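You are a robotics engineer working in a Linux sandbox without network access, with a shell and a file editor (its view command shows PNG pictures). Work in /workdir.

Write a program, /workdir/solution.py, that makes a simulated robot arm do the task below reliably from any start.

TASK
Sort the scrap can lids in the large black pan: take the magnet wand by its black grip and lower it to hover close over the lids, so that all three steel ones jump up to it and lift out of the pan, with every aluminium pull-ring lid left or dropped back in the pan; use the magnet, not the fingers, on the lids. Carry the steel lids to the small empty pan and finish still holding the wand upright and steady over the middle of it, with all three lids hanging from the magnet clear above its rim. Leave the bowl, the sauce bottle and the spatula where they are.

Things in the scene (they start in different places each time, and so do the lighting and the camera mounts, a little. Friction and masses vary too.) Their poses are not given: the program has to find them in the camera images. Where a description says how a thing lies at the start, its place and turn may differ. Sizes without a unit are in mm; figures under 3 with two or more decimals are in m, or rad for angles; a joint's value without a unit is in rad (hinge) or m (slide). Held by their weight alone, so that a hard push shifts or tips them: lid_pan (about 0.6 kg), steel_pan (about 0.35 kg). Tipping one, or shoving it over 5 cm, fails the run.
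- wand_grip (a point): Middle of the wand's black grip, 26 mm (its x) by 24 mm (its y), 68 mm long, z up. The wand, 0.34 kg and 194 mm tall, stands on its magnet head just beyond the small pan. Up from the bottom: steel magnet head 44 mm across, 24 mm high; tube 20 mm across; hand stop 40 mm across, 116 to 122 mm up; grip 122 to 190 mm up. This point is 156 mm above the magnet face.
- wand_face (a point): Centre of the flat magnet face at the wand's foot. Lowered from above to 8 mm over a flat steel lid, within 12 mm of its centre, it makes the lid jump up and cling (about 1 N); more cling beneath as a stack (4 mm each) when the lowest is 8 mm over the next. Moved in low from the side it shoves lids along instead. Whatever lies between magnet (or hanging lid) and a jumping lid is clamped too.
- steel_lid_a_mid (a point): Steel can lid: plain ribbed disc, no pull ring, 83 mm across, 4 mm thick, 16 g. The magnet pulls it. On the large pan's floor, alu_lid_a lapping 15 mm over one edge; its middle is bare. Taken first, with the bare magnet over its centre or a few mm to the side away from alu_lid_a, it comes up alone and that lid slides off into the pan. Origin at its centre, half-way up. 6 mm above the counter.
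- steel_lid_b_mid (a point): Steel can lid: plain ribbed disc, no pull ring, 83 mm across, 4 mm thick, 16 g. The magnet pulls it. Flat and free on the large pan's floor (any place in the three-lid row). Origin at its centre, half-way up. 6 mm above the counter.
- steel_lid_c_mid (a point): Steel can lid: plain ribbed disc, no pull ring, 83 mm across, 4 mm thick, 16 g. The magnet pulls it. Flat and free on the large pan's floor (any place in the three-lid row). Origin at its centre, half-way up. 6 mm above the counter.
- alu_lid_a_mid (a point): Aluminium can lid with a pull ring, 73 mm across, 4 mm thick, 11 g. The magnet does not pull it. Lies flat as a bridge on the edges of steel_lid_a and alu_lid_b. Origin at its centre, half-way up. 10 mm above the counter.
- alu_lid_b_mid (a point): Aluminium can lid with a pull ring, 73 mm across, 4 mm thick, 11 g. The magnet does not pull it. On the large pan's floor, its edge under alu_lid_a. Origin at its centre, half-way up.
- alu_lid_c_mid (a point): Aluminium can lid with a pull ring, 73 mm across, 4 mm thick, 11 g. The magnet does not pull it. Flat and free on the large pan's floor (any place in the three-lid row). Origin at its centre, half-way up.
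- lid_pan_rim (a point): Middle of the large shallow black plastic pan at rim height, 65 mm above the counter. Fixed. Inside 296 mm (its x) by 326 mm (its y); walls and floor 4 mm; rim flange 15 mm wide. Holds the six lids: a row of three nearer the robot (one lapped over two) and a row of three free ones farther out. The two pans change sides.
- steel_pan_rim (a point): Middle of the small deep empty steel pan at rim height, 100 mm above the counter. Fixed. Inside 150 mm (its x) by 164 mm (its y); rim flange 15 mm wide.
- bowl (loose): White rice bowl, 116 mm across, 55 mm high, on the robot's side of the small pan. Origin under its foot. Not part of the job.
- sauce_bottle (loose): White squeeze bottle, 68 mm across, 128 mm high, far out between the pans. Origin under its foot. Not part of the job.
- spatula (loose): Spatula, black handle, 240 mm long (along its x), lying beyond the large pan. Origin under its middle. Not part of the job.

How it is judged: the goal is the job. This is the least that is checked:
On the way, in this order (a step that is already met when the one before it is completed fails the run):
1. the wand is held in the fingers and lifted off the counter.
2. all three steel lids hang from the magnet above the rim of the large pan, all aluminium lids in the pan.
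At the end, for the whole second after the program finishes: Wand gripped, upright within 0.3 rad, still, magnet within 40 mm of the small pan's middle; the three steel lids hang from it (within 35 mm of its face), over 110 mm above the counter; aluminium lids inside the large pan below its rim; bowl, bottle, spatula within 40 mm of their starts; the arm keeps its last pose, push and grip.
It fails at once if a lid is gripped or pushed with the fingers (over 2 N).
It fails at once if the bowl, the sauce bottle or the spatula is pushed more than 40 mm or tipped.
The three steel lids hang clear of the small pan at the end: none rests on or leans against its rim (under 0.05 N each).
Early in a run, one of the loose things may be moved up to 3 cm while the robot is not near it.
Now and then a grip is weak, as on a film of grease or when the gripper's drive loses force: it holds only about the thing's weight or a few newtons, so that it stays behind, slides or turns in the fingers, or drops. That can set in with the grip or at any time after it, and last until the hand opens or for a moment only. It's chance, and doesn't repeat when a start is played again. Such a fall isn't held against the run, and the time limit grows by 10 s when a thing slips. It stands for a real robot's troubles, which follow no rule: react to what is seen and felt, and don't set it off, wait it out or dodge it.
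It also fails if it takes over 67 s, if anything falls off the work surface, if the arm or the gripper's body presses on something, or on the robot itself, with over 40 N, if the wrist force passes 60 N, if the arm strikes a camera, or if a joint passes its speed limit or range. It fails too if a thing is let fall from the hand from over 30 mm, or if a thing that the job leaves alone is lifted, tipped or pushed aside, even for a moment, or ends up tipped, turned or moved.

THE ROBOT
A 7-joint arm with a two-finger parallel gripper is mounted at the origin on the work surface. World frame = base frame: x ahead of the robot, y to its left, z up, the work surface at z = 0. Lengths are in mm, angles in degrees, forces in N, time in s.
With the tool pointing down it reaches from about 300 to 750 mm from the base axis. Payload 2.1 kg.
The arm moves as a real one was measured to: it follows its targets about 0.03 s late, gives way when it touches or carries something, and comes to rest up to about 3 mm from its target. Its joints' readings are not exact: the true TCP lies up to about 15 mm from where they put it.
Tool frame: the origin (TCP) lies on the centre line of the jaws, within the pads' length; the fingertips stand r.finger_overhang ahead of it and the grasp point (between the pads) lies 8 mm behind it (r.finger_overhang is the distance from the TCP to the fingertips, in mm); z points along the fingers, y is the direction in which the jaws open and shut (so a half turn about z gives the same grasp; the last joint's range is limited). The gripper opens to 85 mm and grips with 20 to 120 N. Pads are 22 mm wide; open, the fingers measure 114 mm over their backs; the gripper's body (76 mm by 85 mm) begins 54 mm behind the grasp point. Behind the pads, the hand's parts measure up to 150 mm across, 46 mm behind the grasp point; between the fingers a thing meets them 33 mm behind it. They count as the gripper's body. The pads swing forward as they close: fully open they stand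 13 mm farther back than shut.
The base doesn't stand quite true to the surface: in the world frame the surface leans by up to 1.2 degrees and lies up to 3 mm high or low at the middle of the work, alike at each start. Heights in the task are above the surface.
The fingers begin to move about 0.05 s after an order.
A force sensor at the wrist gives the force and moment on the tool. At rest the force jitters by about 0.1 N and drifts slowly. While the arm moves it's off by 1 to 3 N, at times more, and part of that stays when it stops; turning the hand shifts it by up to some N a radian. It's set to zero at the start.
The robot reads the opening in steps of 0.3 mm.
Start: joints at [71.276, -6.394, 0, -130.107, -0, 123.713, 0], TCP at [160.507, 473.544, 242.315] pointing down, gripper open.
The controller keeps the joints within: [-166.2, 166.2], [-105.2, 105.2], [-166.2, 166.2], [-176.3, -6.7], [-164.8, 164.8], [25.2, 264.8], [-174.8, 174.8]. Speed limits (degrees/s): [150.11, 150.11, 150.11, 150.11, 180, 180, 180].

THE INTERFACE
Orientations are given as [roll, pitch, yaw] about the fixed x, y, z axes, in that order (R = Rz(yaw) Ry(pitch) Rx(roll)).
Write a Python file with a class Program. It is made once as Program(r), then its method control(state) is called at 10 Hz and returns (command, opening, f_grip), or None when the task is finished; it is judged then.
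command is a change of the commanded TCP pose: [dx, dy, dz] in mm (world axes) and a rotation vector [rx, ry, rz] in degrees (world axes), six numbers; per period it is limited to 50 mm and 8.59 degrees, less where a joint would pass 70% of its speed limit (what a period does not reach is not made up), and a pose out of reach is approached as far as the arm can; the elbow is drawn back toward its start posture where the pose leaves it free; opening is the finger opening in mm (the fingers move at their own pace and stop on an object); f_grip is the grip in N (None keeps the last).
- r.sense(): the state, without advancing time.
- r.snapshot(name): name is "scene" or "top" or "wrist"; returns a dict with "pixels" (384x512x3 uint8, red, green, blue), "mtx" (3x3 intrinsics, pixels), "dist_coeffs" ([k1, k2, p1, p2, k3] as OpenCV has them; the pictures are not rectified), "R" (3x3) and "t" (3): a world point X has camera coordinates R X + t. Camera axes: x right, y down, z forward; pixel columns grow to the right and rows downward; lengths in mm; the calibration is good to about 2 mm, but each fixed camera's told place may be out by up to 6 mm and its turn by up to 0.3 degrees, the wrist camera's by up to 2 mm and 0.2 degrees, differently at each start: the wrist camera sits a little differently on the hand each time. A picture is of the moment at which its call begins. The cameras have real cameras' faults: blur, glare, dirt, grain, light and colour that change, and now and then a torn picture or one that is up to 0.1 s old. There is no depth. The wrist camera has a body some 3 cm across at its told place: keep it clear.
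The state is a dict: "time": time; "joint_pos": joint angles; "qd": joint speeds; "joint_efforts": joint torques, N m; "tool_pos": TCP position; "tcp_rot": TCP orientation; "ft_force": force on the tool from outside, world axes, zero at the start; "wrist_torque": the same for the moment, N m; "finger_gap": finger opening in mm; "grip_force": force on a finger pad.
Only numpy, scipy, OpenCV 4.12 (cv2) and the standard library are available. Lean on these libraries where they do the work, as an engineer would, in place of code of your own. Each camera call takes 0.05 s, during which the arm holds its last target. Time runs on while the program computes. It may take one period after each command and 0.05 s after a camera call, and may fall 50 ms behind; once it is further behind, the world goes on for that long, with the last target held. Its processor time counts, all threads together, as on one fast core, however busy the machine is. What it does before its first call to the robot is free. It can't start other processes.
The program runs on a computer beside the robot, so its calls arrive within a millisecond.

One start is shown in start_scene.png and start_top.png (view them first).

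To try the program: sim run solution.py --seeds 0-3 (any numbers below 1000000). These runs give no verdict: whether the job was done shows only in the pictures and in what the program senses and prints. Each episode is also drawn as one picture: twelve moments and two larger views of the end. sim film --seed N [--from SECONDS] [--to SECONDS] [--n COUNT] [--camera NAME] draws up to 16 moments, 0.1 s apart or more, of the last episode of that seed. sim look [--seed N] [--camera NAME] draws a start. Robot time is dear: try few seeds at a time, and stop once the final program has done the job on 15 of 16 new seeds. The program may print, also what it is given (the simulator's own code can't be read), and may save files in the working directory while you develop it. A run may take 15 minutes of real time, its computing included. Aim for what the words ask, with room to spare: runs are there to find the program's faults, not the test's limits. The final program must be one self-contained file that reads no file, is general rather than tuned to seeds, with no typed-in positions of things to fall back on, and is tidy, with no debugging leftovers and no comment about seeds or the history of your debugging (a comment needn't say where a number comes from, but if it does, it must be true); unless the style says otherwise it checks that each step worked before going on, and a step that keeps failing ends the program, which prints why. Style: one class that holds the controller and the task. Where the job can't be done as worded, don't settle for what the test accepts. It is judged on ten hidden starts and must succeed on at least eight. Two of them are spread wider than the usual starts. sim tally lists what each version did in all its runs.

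View /workdir/start_scene.png

View /workdir/start_top.png

```bash
cd /workdir; ls -la; sim --help; sim run --help; sim look --help; sim film --help; nproc; python3 -c "import cv2, scipy; print(cv2.__version__, scipy.__version__)"
```

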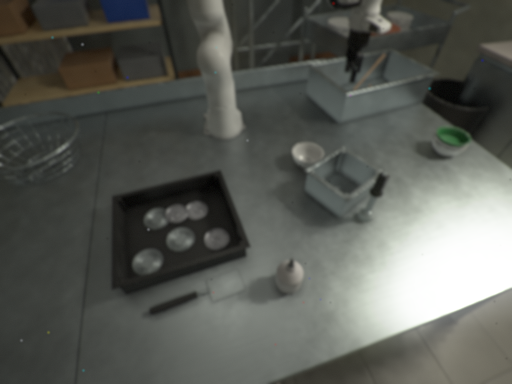

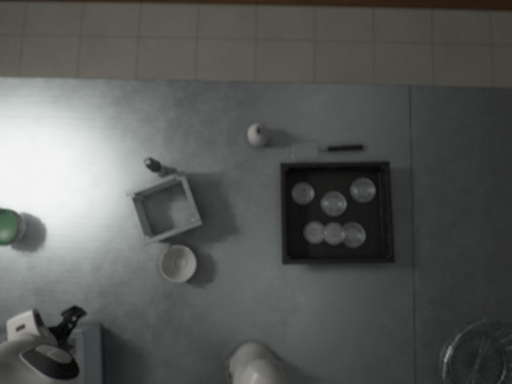

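```text
total 428
drwxr-xr-x  3 agent agent   4096 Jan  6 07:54 .
drwxr-xr-x 23 root  root    4096 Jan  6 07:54 ..
drwxr-xr-x  2 agent agent   4096 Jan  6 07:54 pics
-rw-r--r--  1 agent agent 199704 Jan  1  1970 start_scene.png
-rw-r--r--  1 agent agent 223221 Jan  1  1970 start_top.png
usage: sim [-h] {run,look,film,tally} ...

positional arguments:
  {run,look,film,tally}

options:
  -h, --help            show this help message and exit
usage: sim run [-h] [--seeds SEEDS] [--film] program

positional arguments:
  program

options:
  -h, --help     show this help message and exit
  --seeds SEEDS
  --film
usage: sim look [-h] [--seed SEED] [--camera CAMERA]

options:
  -h, --help       show this help message and exit
  --seed SEED
  --camera CAMERA
usage: sim film [-h] [--seed SEED] [--from START] [--to STOP] [--n N]
                [--camera CAMERA]

options:
  -h, --help       show this help message and exit
  --seed SEED
  --from START
  --to STOP
  --n N
  --camera CAMERA
4
4.12.0 1.16.1
```

```bash
cd /workdir; for s in 0 1 2 3; do sim look --seed $s; done; sim look --seed 0 --camera wrist; ls pics; sim tally; pip list 2>/dev/null
```

```text
picture: /workdir/pics/look_1.png
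picture: /workdir/pics/look_2.png
picture: /workdir/pics/look_3.png
picture: /workdir/pics/look_4.png
picture: /workdir/pics/look_5.png
look_1.png
look_2.png
look_3.png
look_4.png
look_5.png
no runs yet
```

View /workdir/pics/look_1.png

View /workdir/pics/look_2.png

View /workdir/pics/look_5.png

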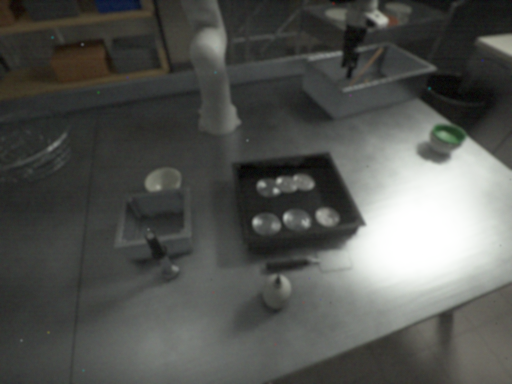

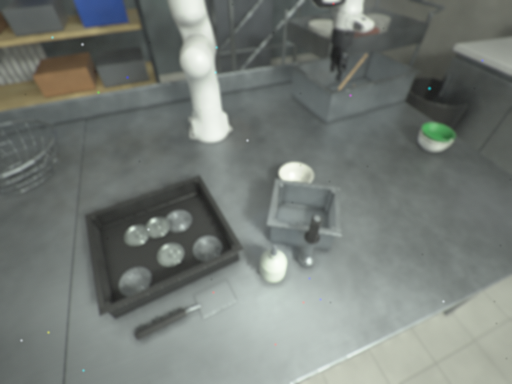

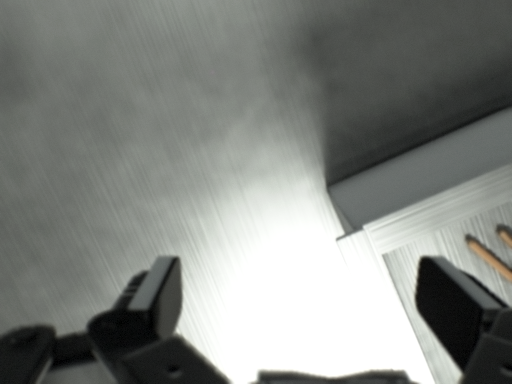

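```bash
cd /workdir; mkdir -p dev data; cat > dev/grab0.py <<'E'
import numpy as np, pickle, os, time
np.set_printoptions(precision=3, suppress=True)
class Program:
    def __init__(s, r):
        s.r=r
    def control(s, st):
        r=s.r
        d={'state':st}
        for c in ('top','scene','wrist'):
            d[c]=[r.snapshot(c) for _ in range(3 if c!='wrist' else 1)]
        n=len([f for f in os.listdir('/workdir/data') if f.startswith('start')])
        pickle.dump(d,open('/workdir/data/start_%d.pkl'%n,'wb'))
        print(n, st, r.finger_overhang, [a for a in dir(r) if a[0]!='_'])
        for c in ('top','scene','wrist'):
            x=d[c][0]; R=np.array(x['R']); print(c, {k:v for k,v in x.items() if k!='pixels'}, -R.T@np.array(x['t']))
        return None
E
sim run dev/grab0.py --seeds 0-0; ls data pics
```

```text
seed 0: ran (1.65 s)
  peaks (forces smoothed over 0.04 s; joint_speed as a share of its limit): {'wrist_N': 0.03, 'joint_speed': 0.0}
  printed:
    0 {'time': 0.0, 'joint_pos': array([  71.268,   -6.441,   -0.   , -130.247,   -0.004,  123.739,
              0.   ]), 'qd': array([-0.13 , -0.057, -0.121, -0.029,  0.048,  0.204,  0.04 ]), 'joint_efforts': array([ -0.394, -26.927,  -0.528,  23.708,   0.663,   2.61 ,   0.102]), 'tool_pos': array([160.322, 472.746, 241.66 ]), 'tcp_rot': array([179.997,   0.067,  71.27 ]), 'ft_force': array([0., 0., 0.]), 'wrist_torque': array([-0.002, -0.001, -0.003]), 'grip_force': 0.0, 'finger_gap': 85.39999999999999} 11.0 ['PlanningError', 'finger_overhang', 'sense', 'snapshot']
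    top {'mtx': array([[369.616,   0.   , 258.423],
           [  0.   , 369.728, 193.201],
           [  0.   ,   0.   ,   1.   ]]), 'dist_coeffs': array([ 0.006, -0.044, -0.   , -0.   ,  0.03 ]), 'R': array([[-0.007, -1.   ,  0.006],
           [-0.997,  0.007, -0.078],
           [ 0.078, -0.007, -0.997]]), 't': array([  -3.015,  550.316, 1208.794])} [ 454.15     1.341 1248.113]
    scene {'mtx': array([[267.886,   0.   , 258.7  ],
           [  0.   , 267.886, 198.814],
           [  0.   ,   0.   ,   1.   ]]), 'dist_coeffs': array([-0.03,  0.  ,  0.  ,  0.  ,  0.  ]), 'R': array([[ 0.311,  0.95 , -0.005],
           [ 0.717, -0.238, -0.655],
           [-0.624,  0.2  , -0.756]]), 't': array([-171.706, -310.057, 1181.281])} [1012.614 -146.907  688.532]
    wrist {'mtx': array([[390.293,   0.   , 256.289],
           [  0.   , 390.293, 194.593],
           [  0.   ,   0.   ,   1.   ]]), 'dist_coeffs': array([0., 0., 0., 0., 0.]), 'R': array([[-0.947,  0.321, -0.001],
           [ 0.31 ,  0.915,  0.257],
           [ 0.083,  0.244, -0.966]]), 't': array([  15.755, -515.474,  249.15 ])} [153.759 406.118 373.448]
1 run
data:
start_0.pkl

pics:
look_1.png
look_2.png
look_3.png
look_4.png
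look_5.png
```

```bash
cd /workdir; sim run dev/grab0.py --seeds 1-11 | grep -E "seed|top |scene |wrist |\]\) *\}|\} \[" | grep -E "seed|\} \[" | cut -c1-400 | sed 's/.*} //' ; cat > dev/mont.py <<'E'
import numpy as np, pickle, cv2, sys, glob
for cam in ('top','scene'):
    ims=[]
    for i in range(12):
        d=pickle.load(open(f'data/start_{i}.pkl','rb'))
        im=d[cam][0]['pixels'][:,:,::-1].copy()
        cv2.putText(im,str(i),(5,20),0,0.7,(0,255,255),2)
        ims.append(im)
    cv2.imwrite(f'pics/m_{cam}.png',np.vstack([np.hstack(ims[i:i+4]) for i in range(0,12,4)]))
E
python3 dev/mont.py
```

View /workdir/pics/m_top.png

View /workdir/pics/m_scene.png

```text
seed 1: ran (1.65 s)
[ 437.039   11.998 1269.452]
[1014.692 -168.474  650.197]
[153.759 406.118 373.449]
seed 2: ran (1.65 s)
[ 448.565   28.973 1274.48 ]
[1031.653 -140.808  673.919]
[153.759 406.119 373.45 ]
seed 3: ran (1.65 s)
[ 461.61    12.178 1275.215]
[1030.902 -156.243  675.27 ]
[153.759 406.119 373.449]
seed 4: ran (1.65 s)
[ 438.159   -1.092 1272.873]
[1028.466 -131.162  674.856]
[153.758 406.118 373.449]
seed 5: ran (1.65 s)
[ 446.824   23.805 1260.283]
[1018.681 -159.169  674.338]
[153.759 406.119 373.45 ]
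seed 6: ran (1.65 s)
[ 474.031   -2.184 1262.289]
[1014.137 -152.736  681.066]
[153.759 406.118 373.449]
seed 7: ran (1.65 s)
[ 433.538    2.507 1253.569]
[1006.137 -164.243  649.678]
[153.758 406.118 373.45 ]
seed 8: ran (1.65 s)
[ 468.909   20.444 1264.7  ]
[1045.181 -147.848  648.561]
[153.759 406.119 373.45 ]
seed 9: ran (1.65 s)
[ 447.491   11.32  1273.953]
[1019.649 -139.988  661.085]
[153.758 406.118 373.45 ]
seed 10: ran (1.65 s)
[ 474.031    2.32  1279.087]
[1015.474 -142.065  672.571]
[153.759 406.118 373.449]
seed 11: ran (1.65 s)
[ 444.196    3.897 1279.908]
[1007.072 -130.548  673.601]
[153.758 406.119 373.451]
```

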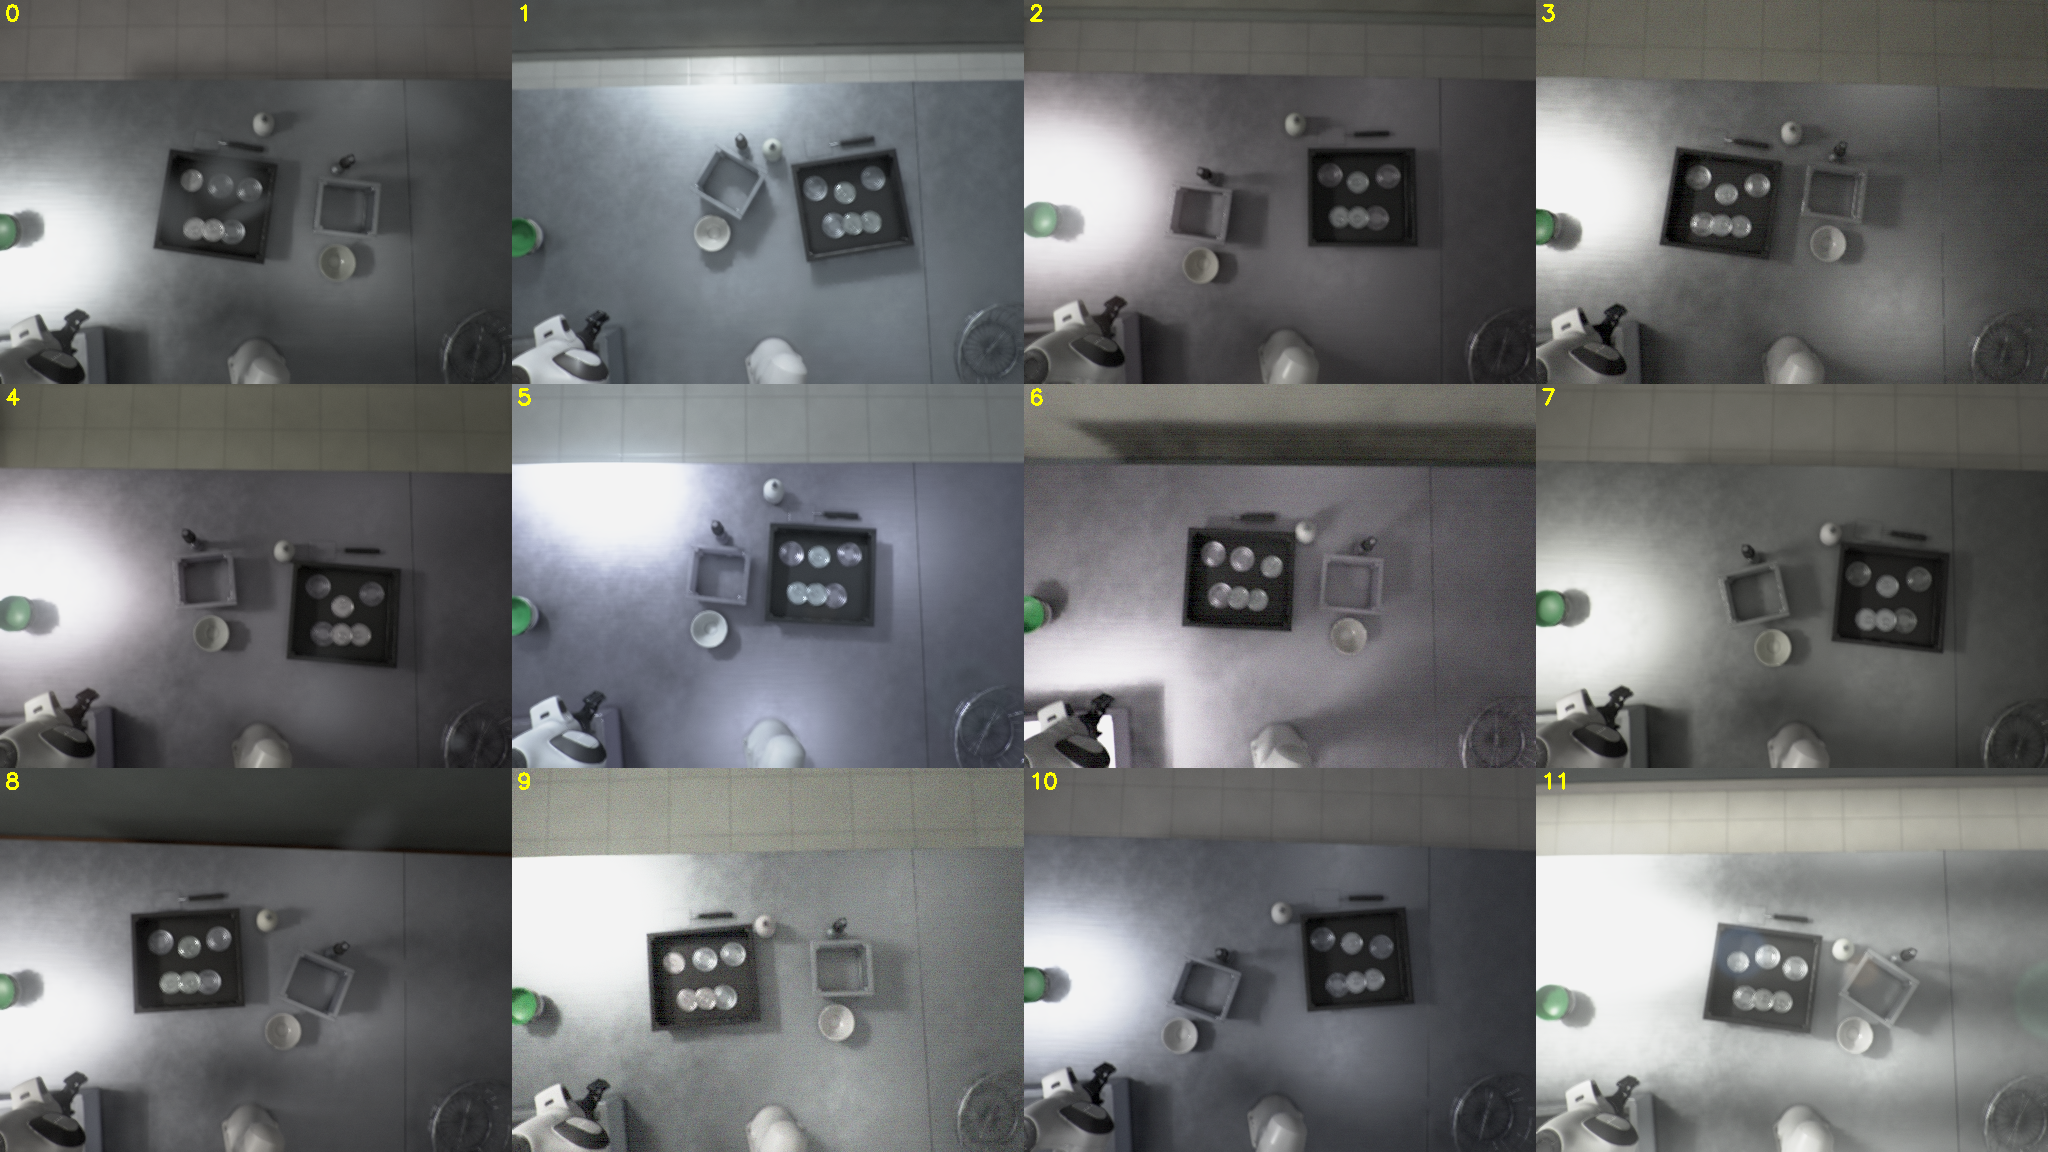

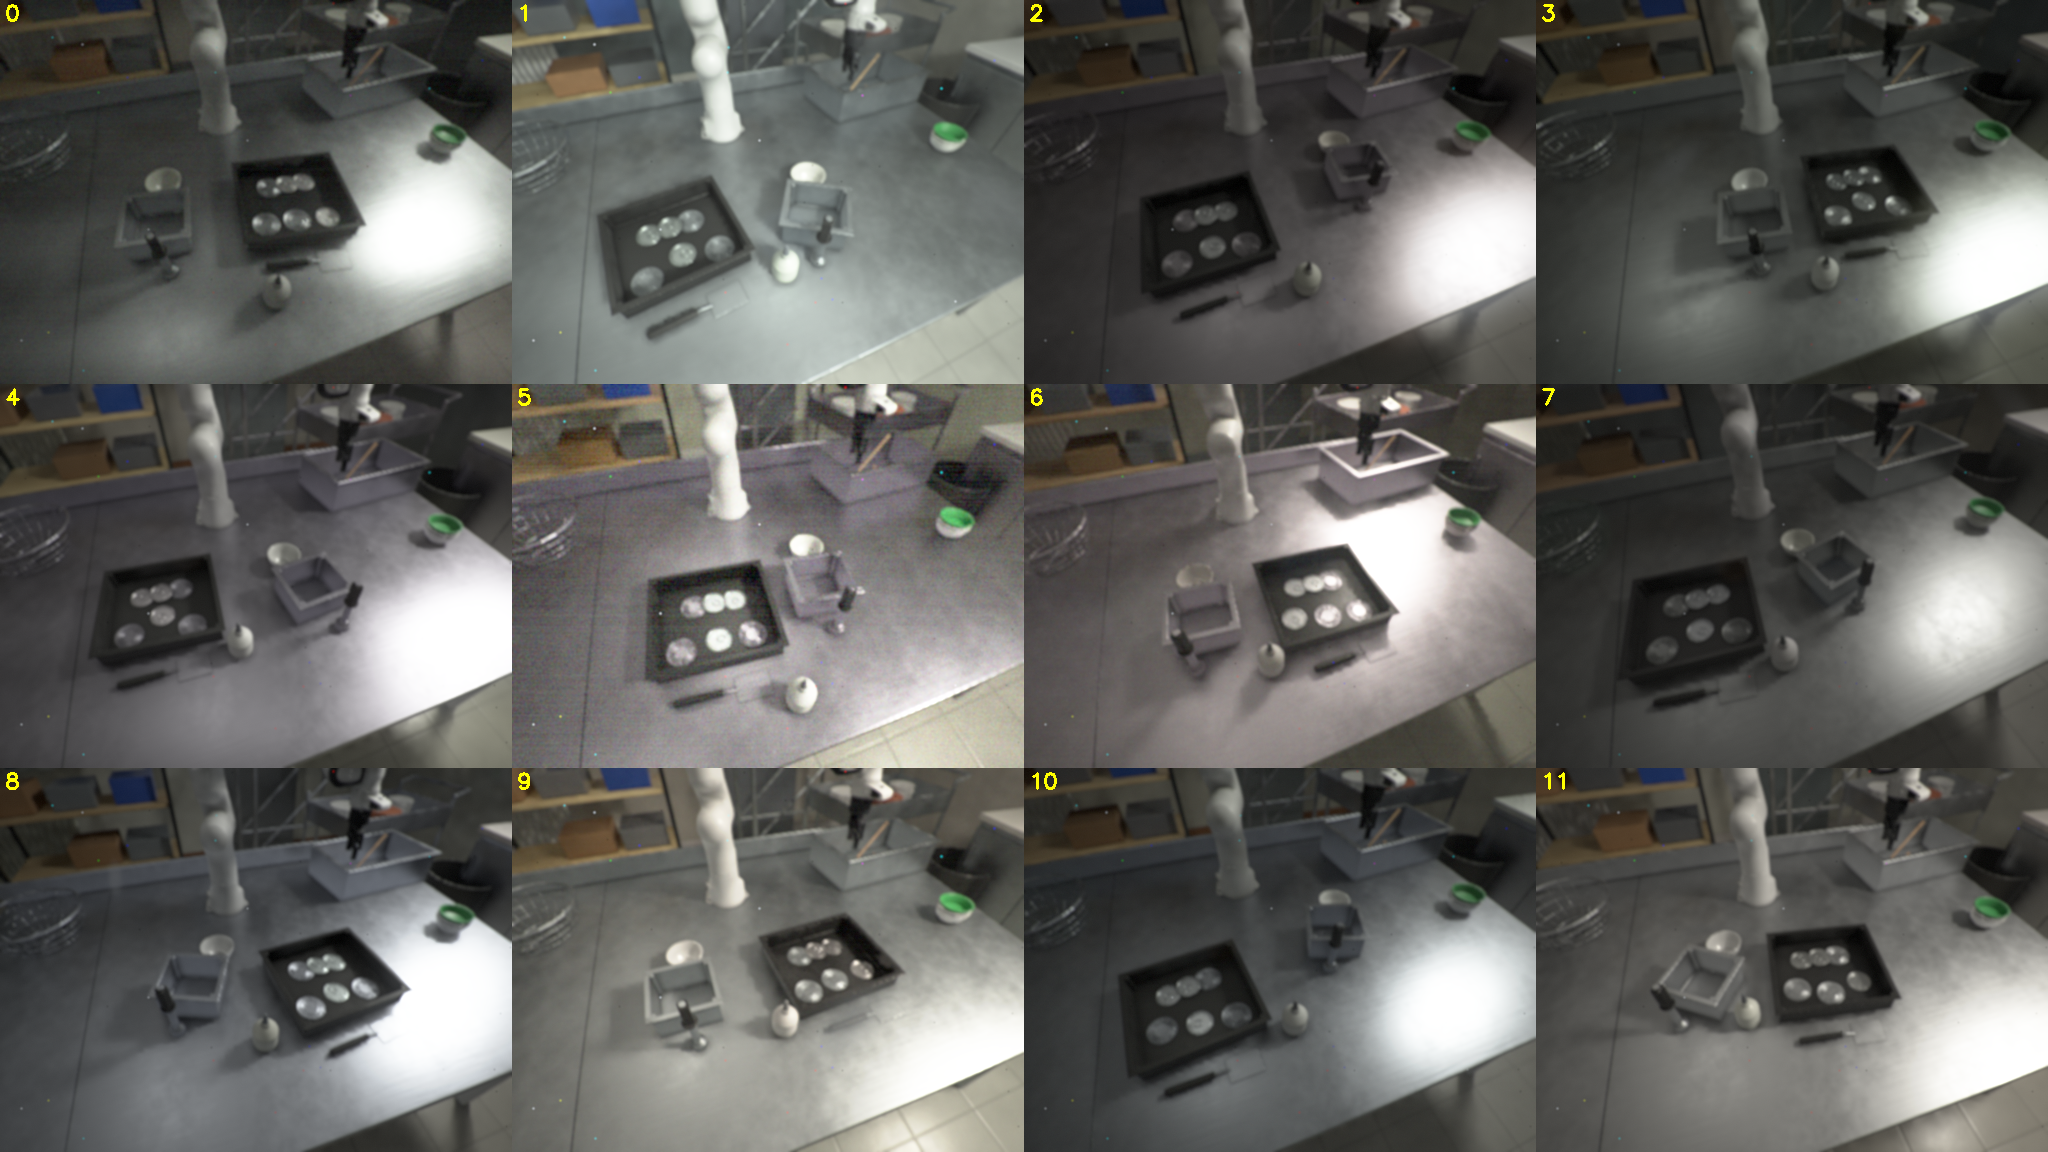

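```bash
cd /workdir; cat > dev/coarse.py <<'E'
import numpy as np, pickle, cv2, time
from scipy import ndimage as ni
class View:
    def __init__(s, shots):
        x=shots[0]
        s.K=np.array(x['mtx']); s.D=np.array(x['dist_coeffs']); s.R=np.array(x['R']); s.t=np.array(x['t'])
        s.eye=-s.R.T@s.t
        s.gray=np.median([cv2.cvtColor(q['pixels'],cv2.COLOR_RGB2GRAY) for q in shots],axis=0).astype(np.float32)
        s.gray=cv2.undistort(s.gray,s.K,s.D)
        s.log=np.log(cv2.GaussianBlur(s.gray,(0,0),0.7)+10)
    def plan(s,img,x0,y0,nx,ny,res,z):
        A=np.array([[0,res,x0],[res,0,y0],[0,0,z]],float)
        M=s.R@A; M[:,2]+=s.t
        return cv2.warpPerspective(img,s.K@M,(ny,nx),flags=cv2.INTER_LINEAR|cv2.WARP_INVERSE_MAP,borderMode=cv2.BORDER_REPLICATE)
    def proj(s,P):
        q=(np.asarray(P)@s.R.T+s.t)@s.K.T
        return q[...,:2]/q[...,2:]
if __name__=='__main__':
  for cam,z in (('top',100),('scene',100)):
    ims=[]
    for i in range(12):
        d=pickle.load(open(f'data/start_{i}.pkl','rb'))
        v=View(d[cam])
        p=v.plan(v.log,250,-500,300,500,2,z)
        p=cv2.normalize(p,None,0,255,cv2.NORM_MINMAX).astype(np.uint8)
        ims.append(p)
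    cv2.imwrite(f'pics/m_{cam}.png',np.vstack([np.hstack(ims[i:i+3]) for i in range(0,12,3)]))
E
python3 dev/coarse.py
```

View /workdir/pics/m_top.png

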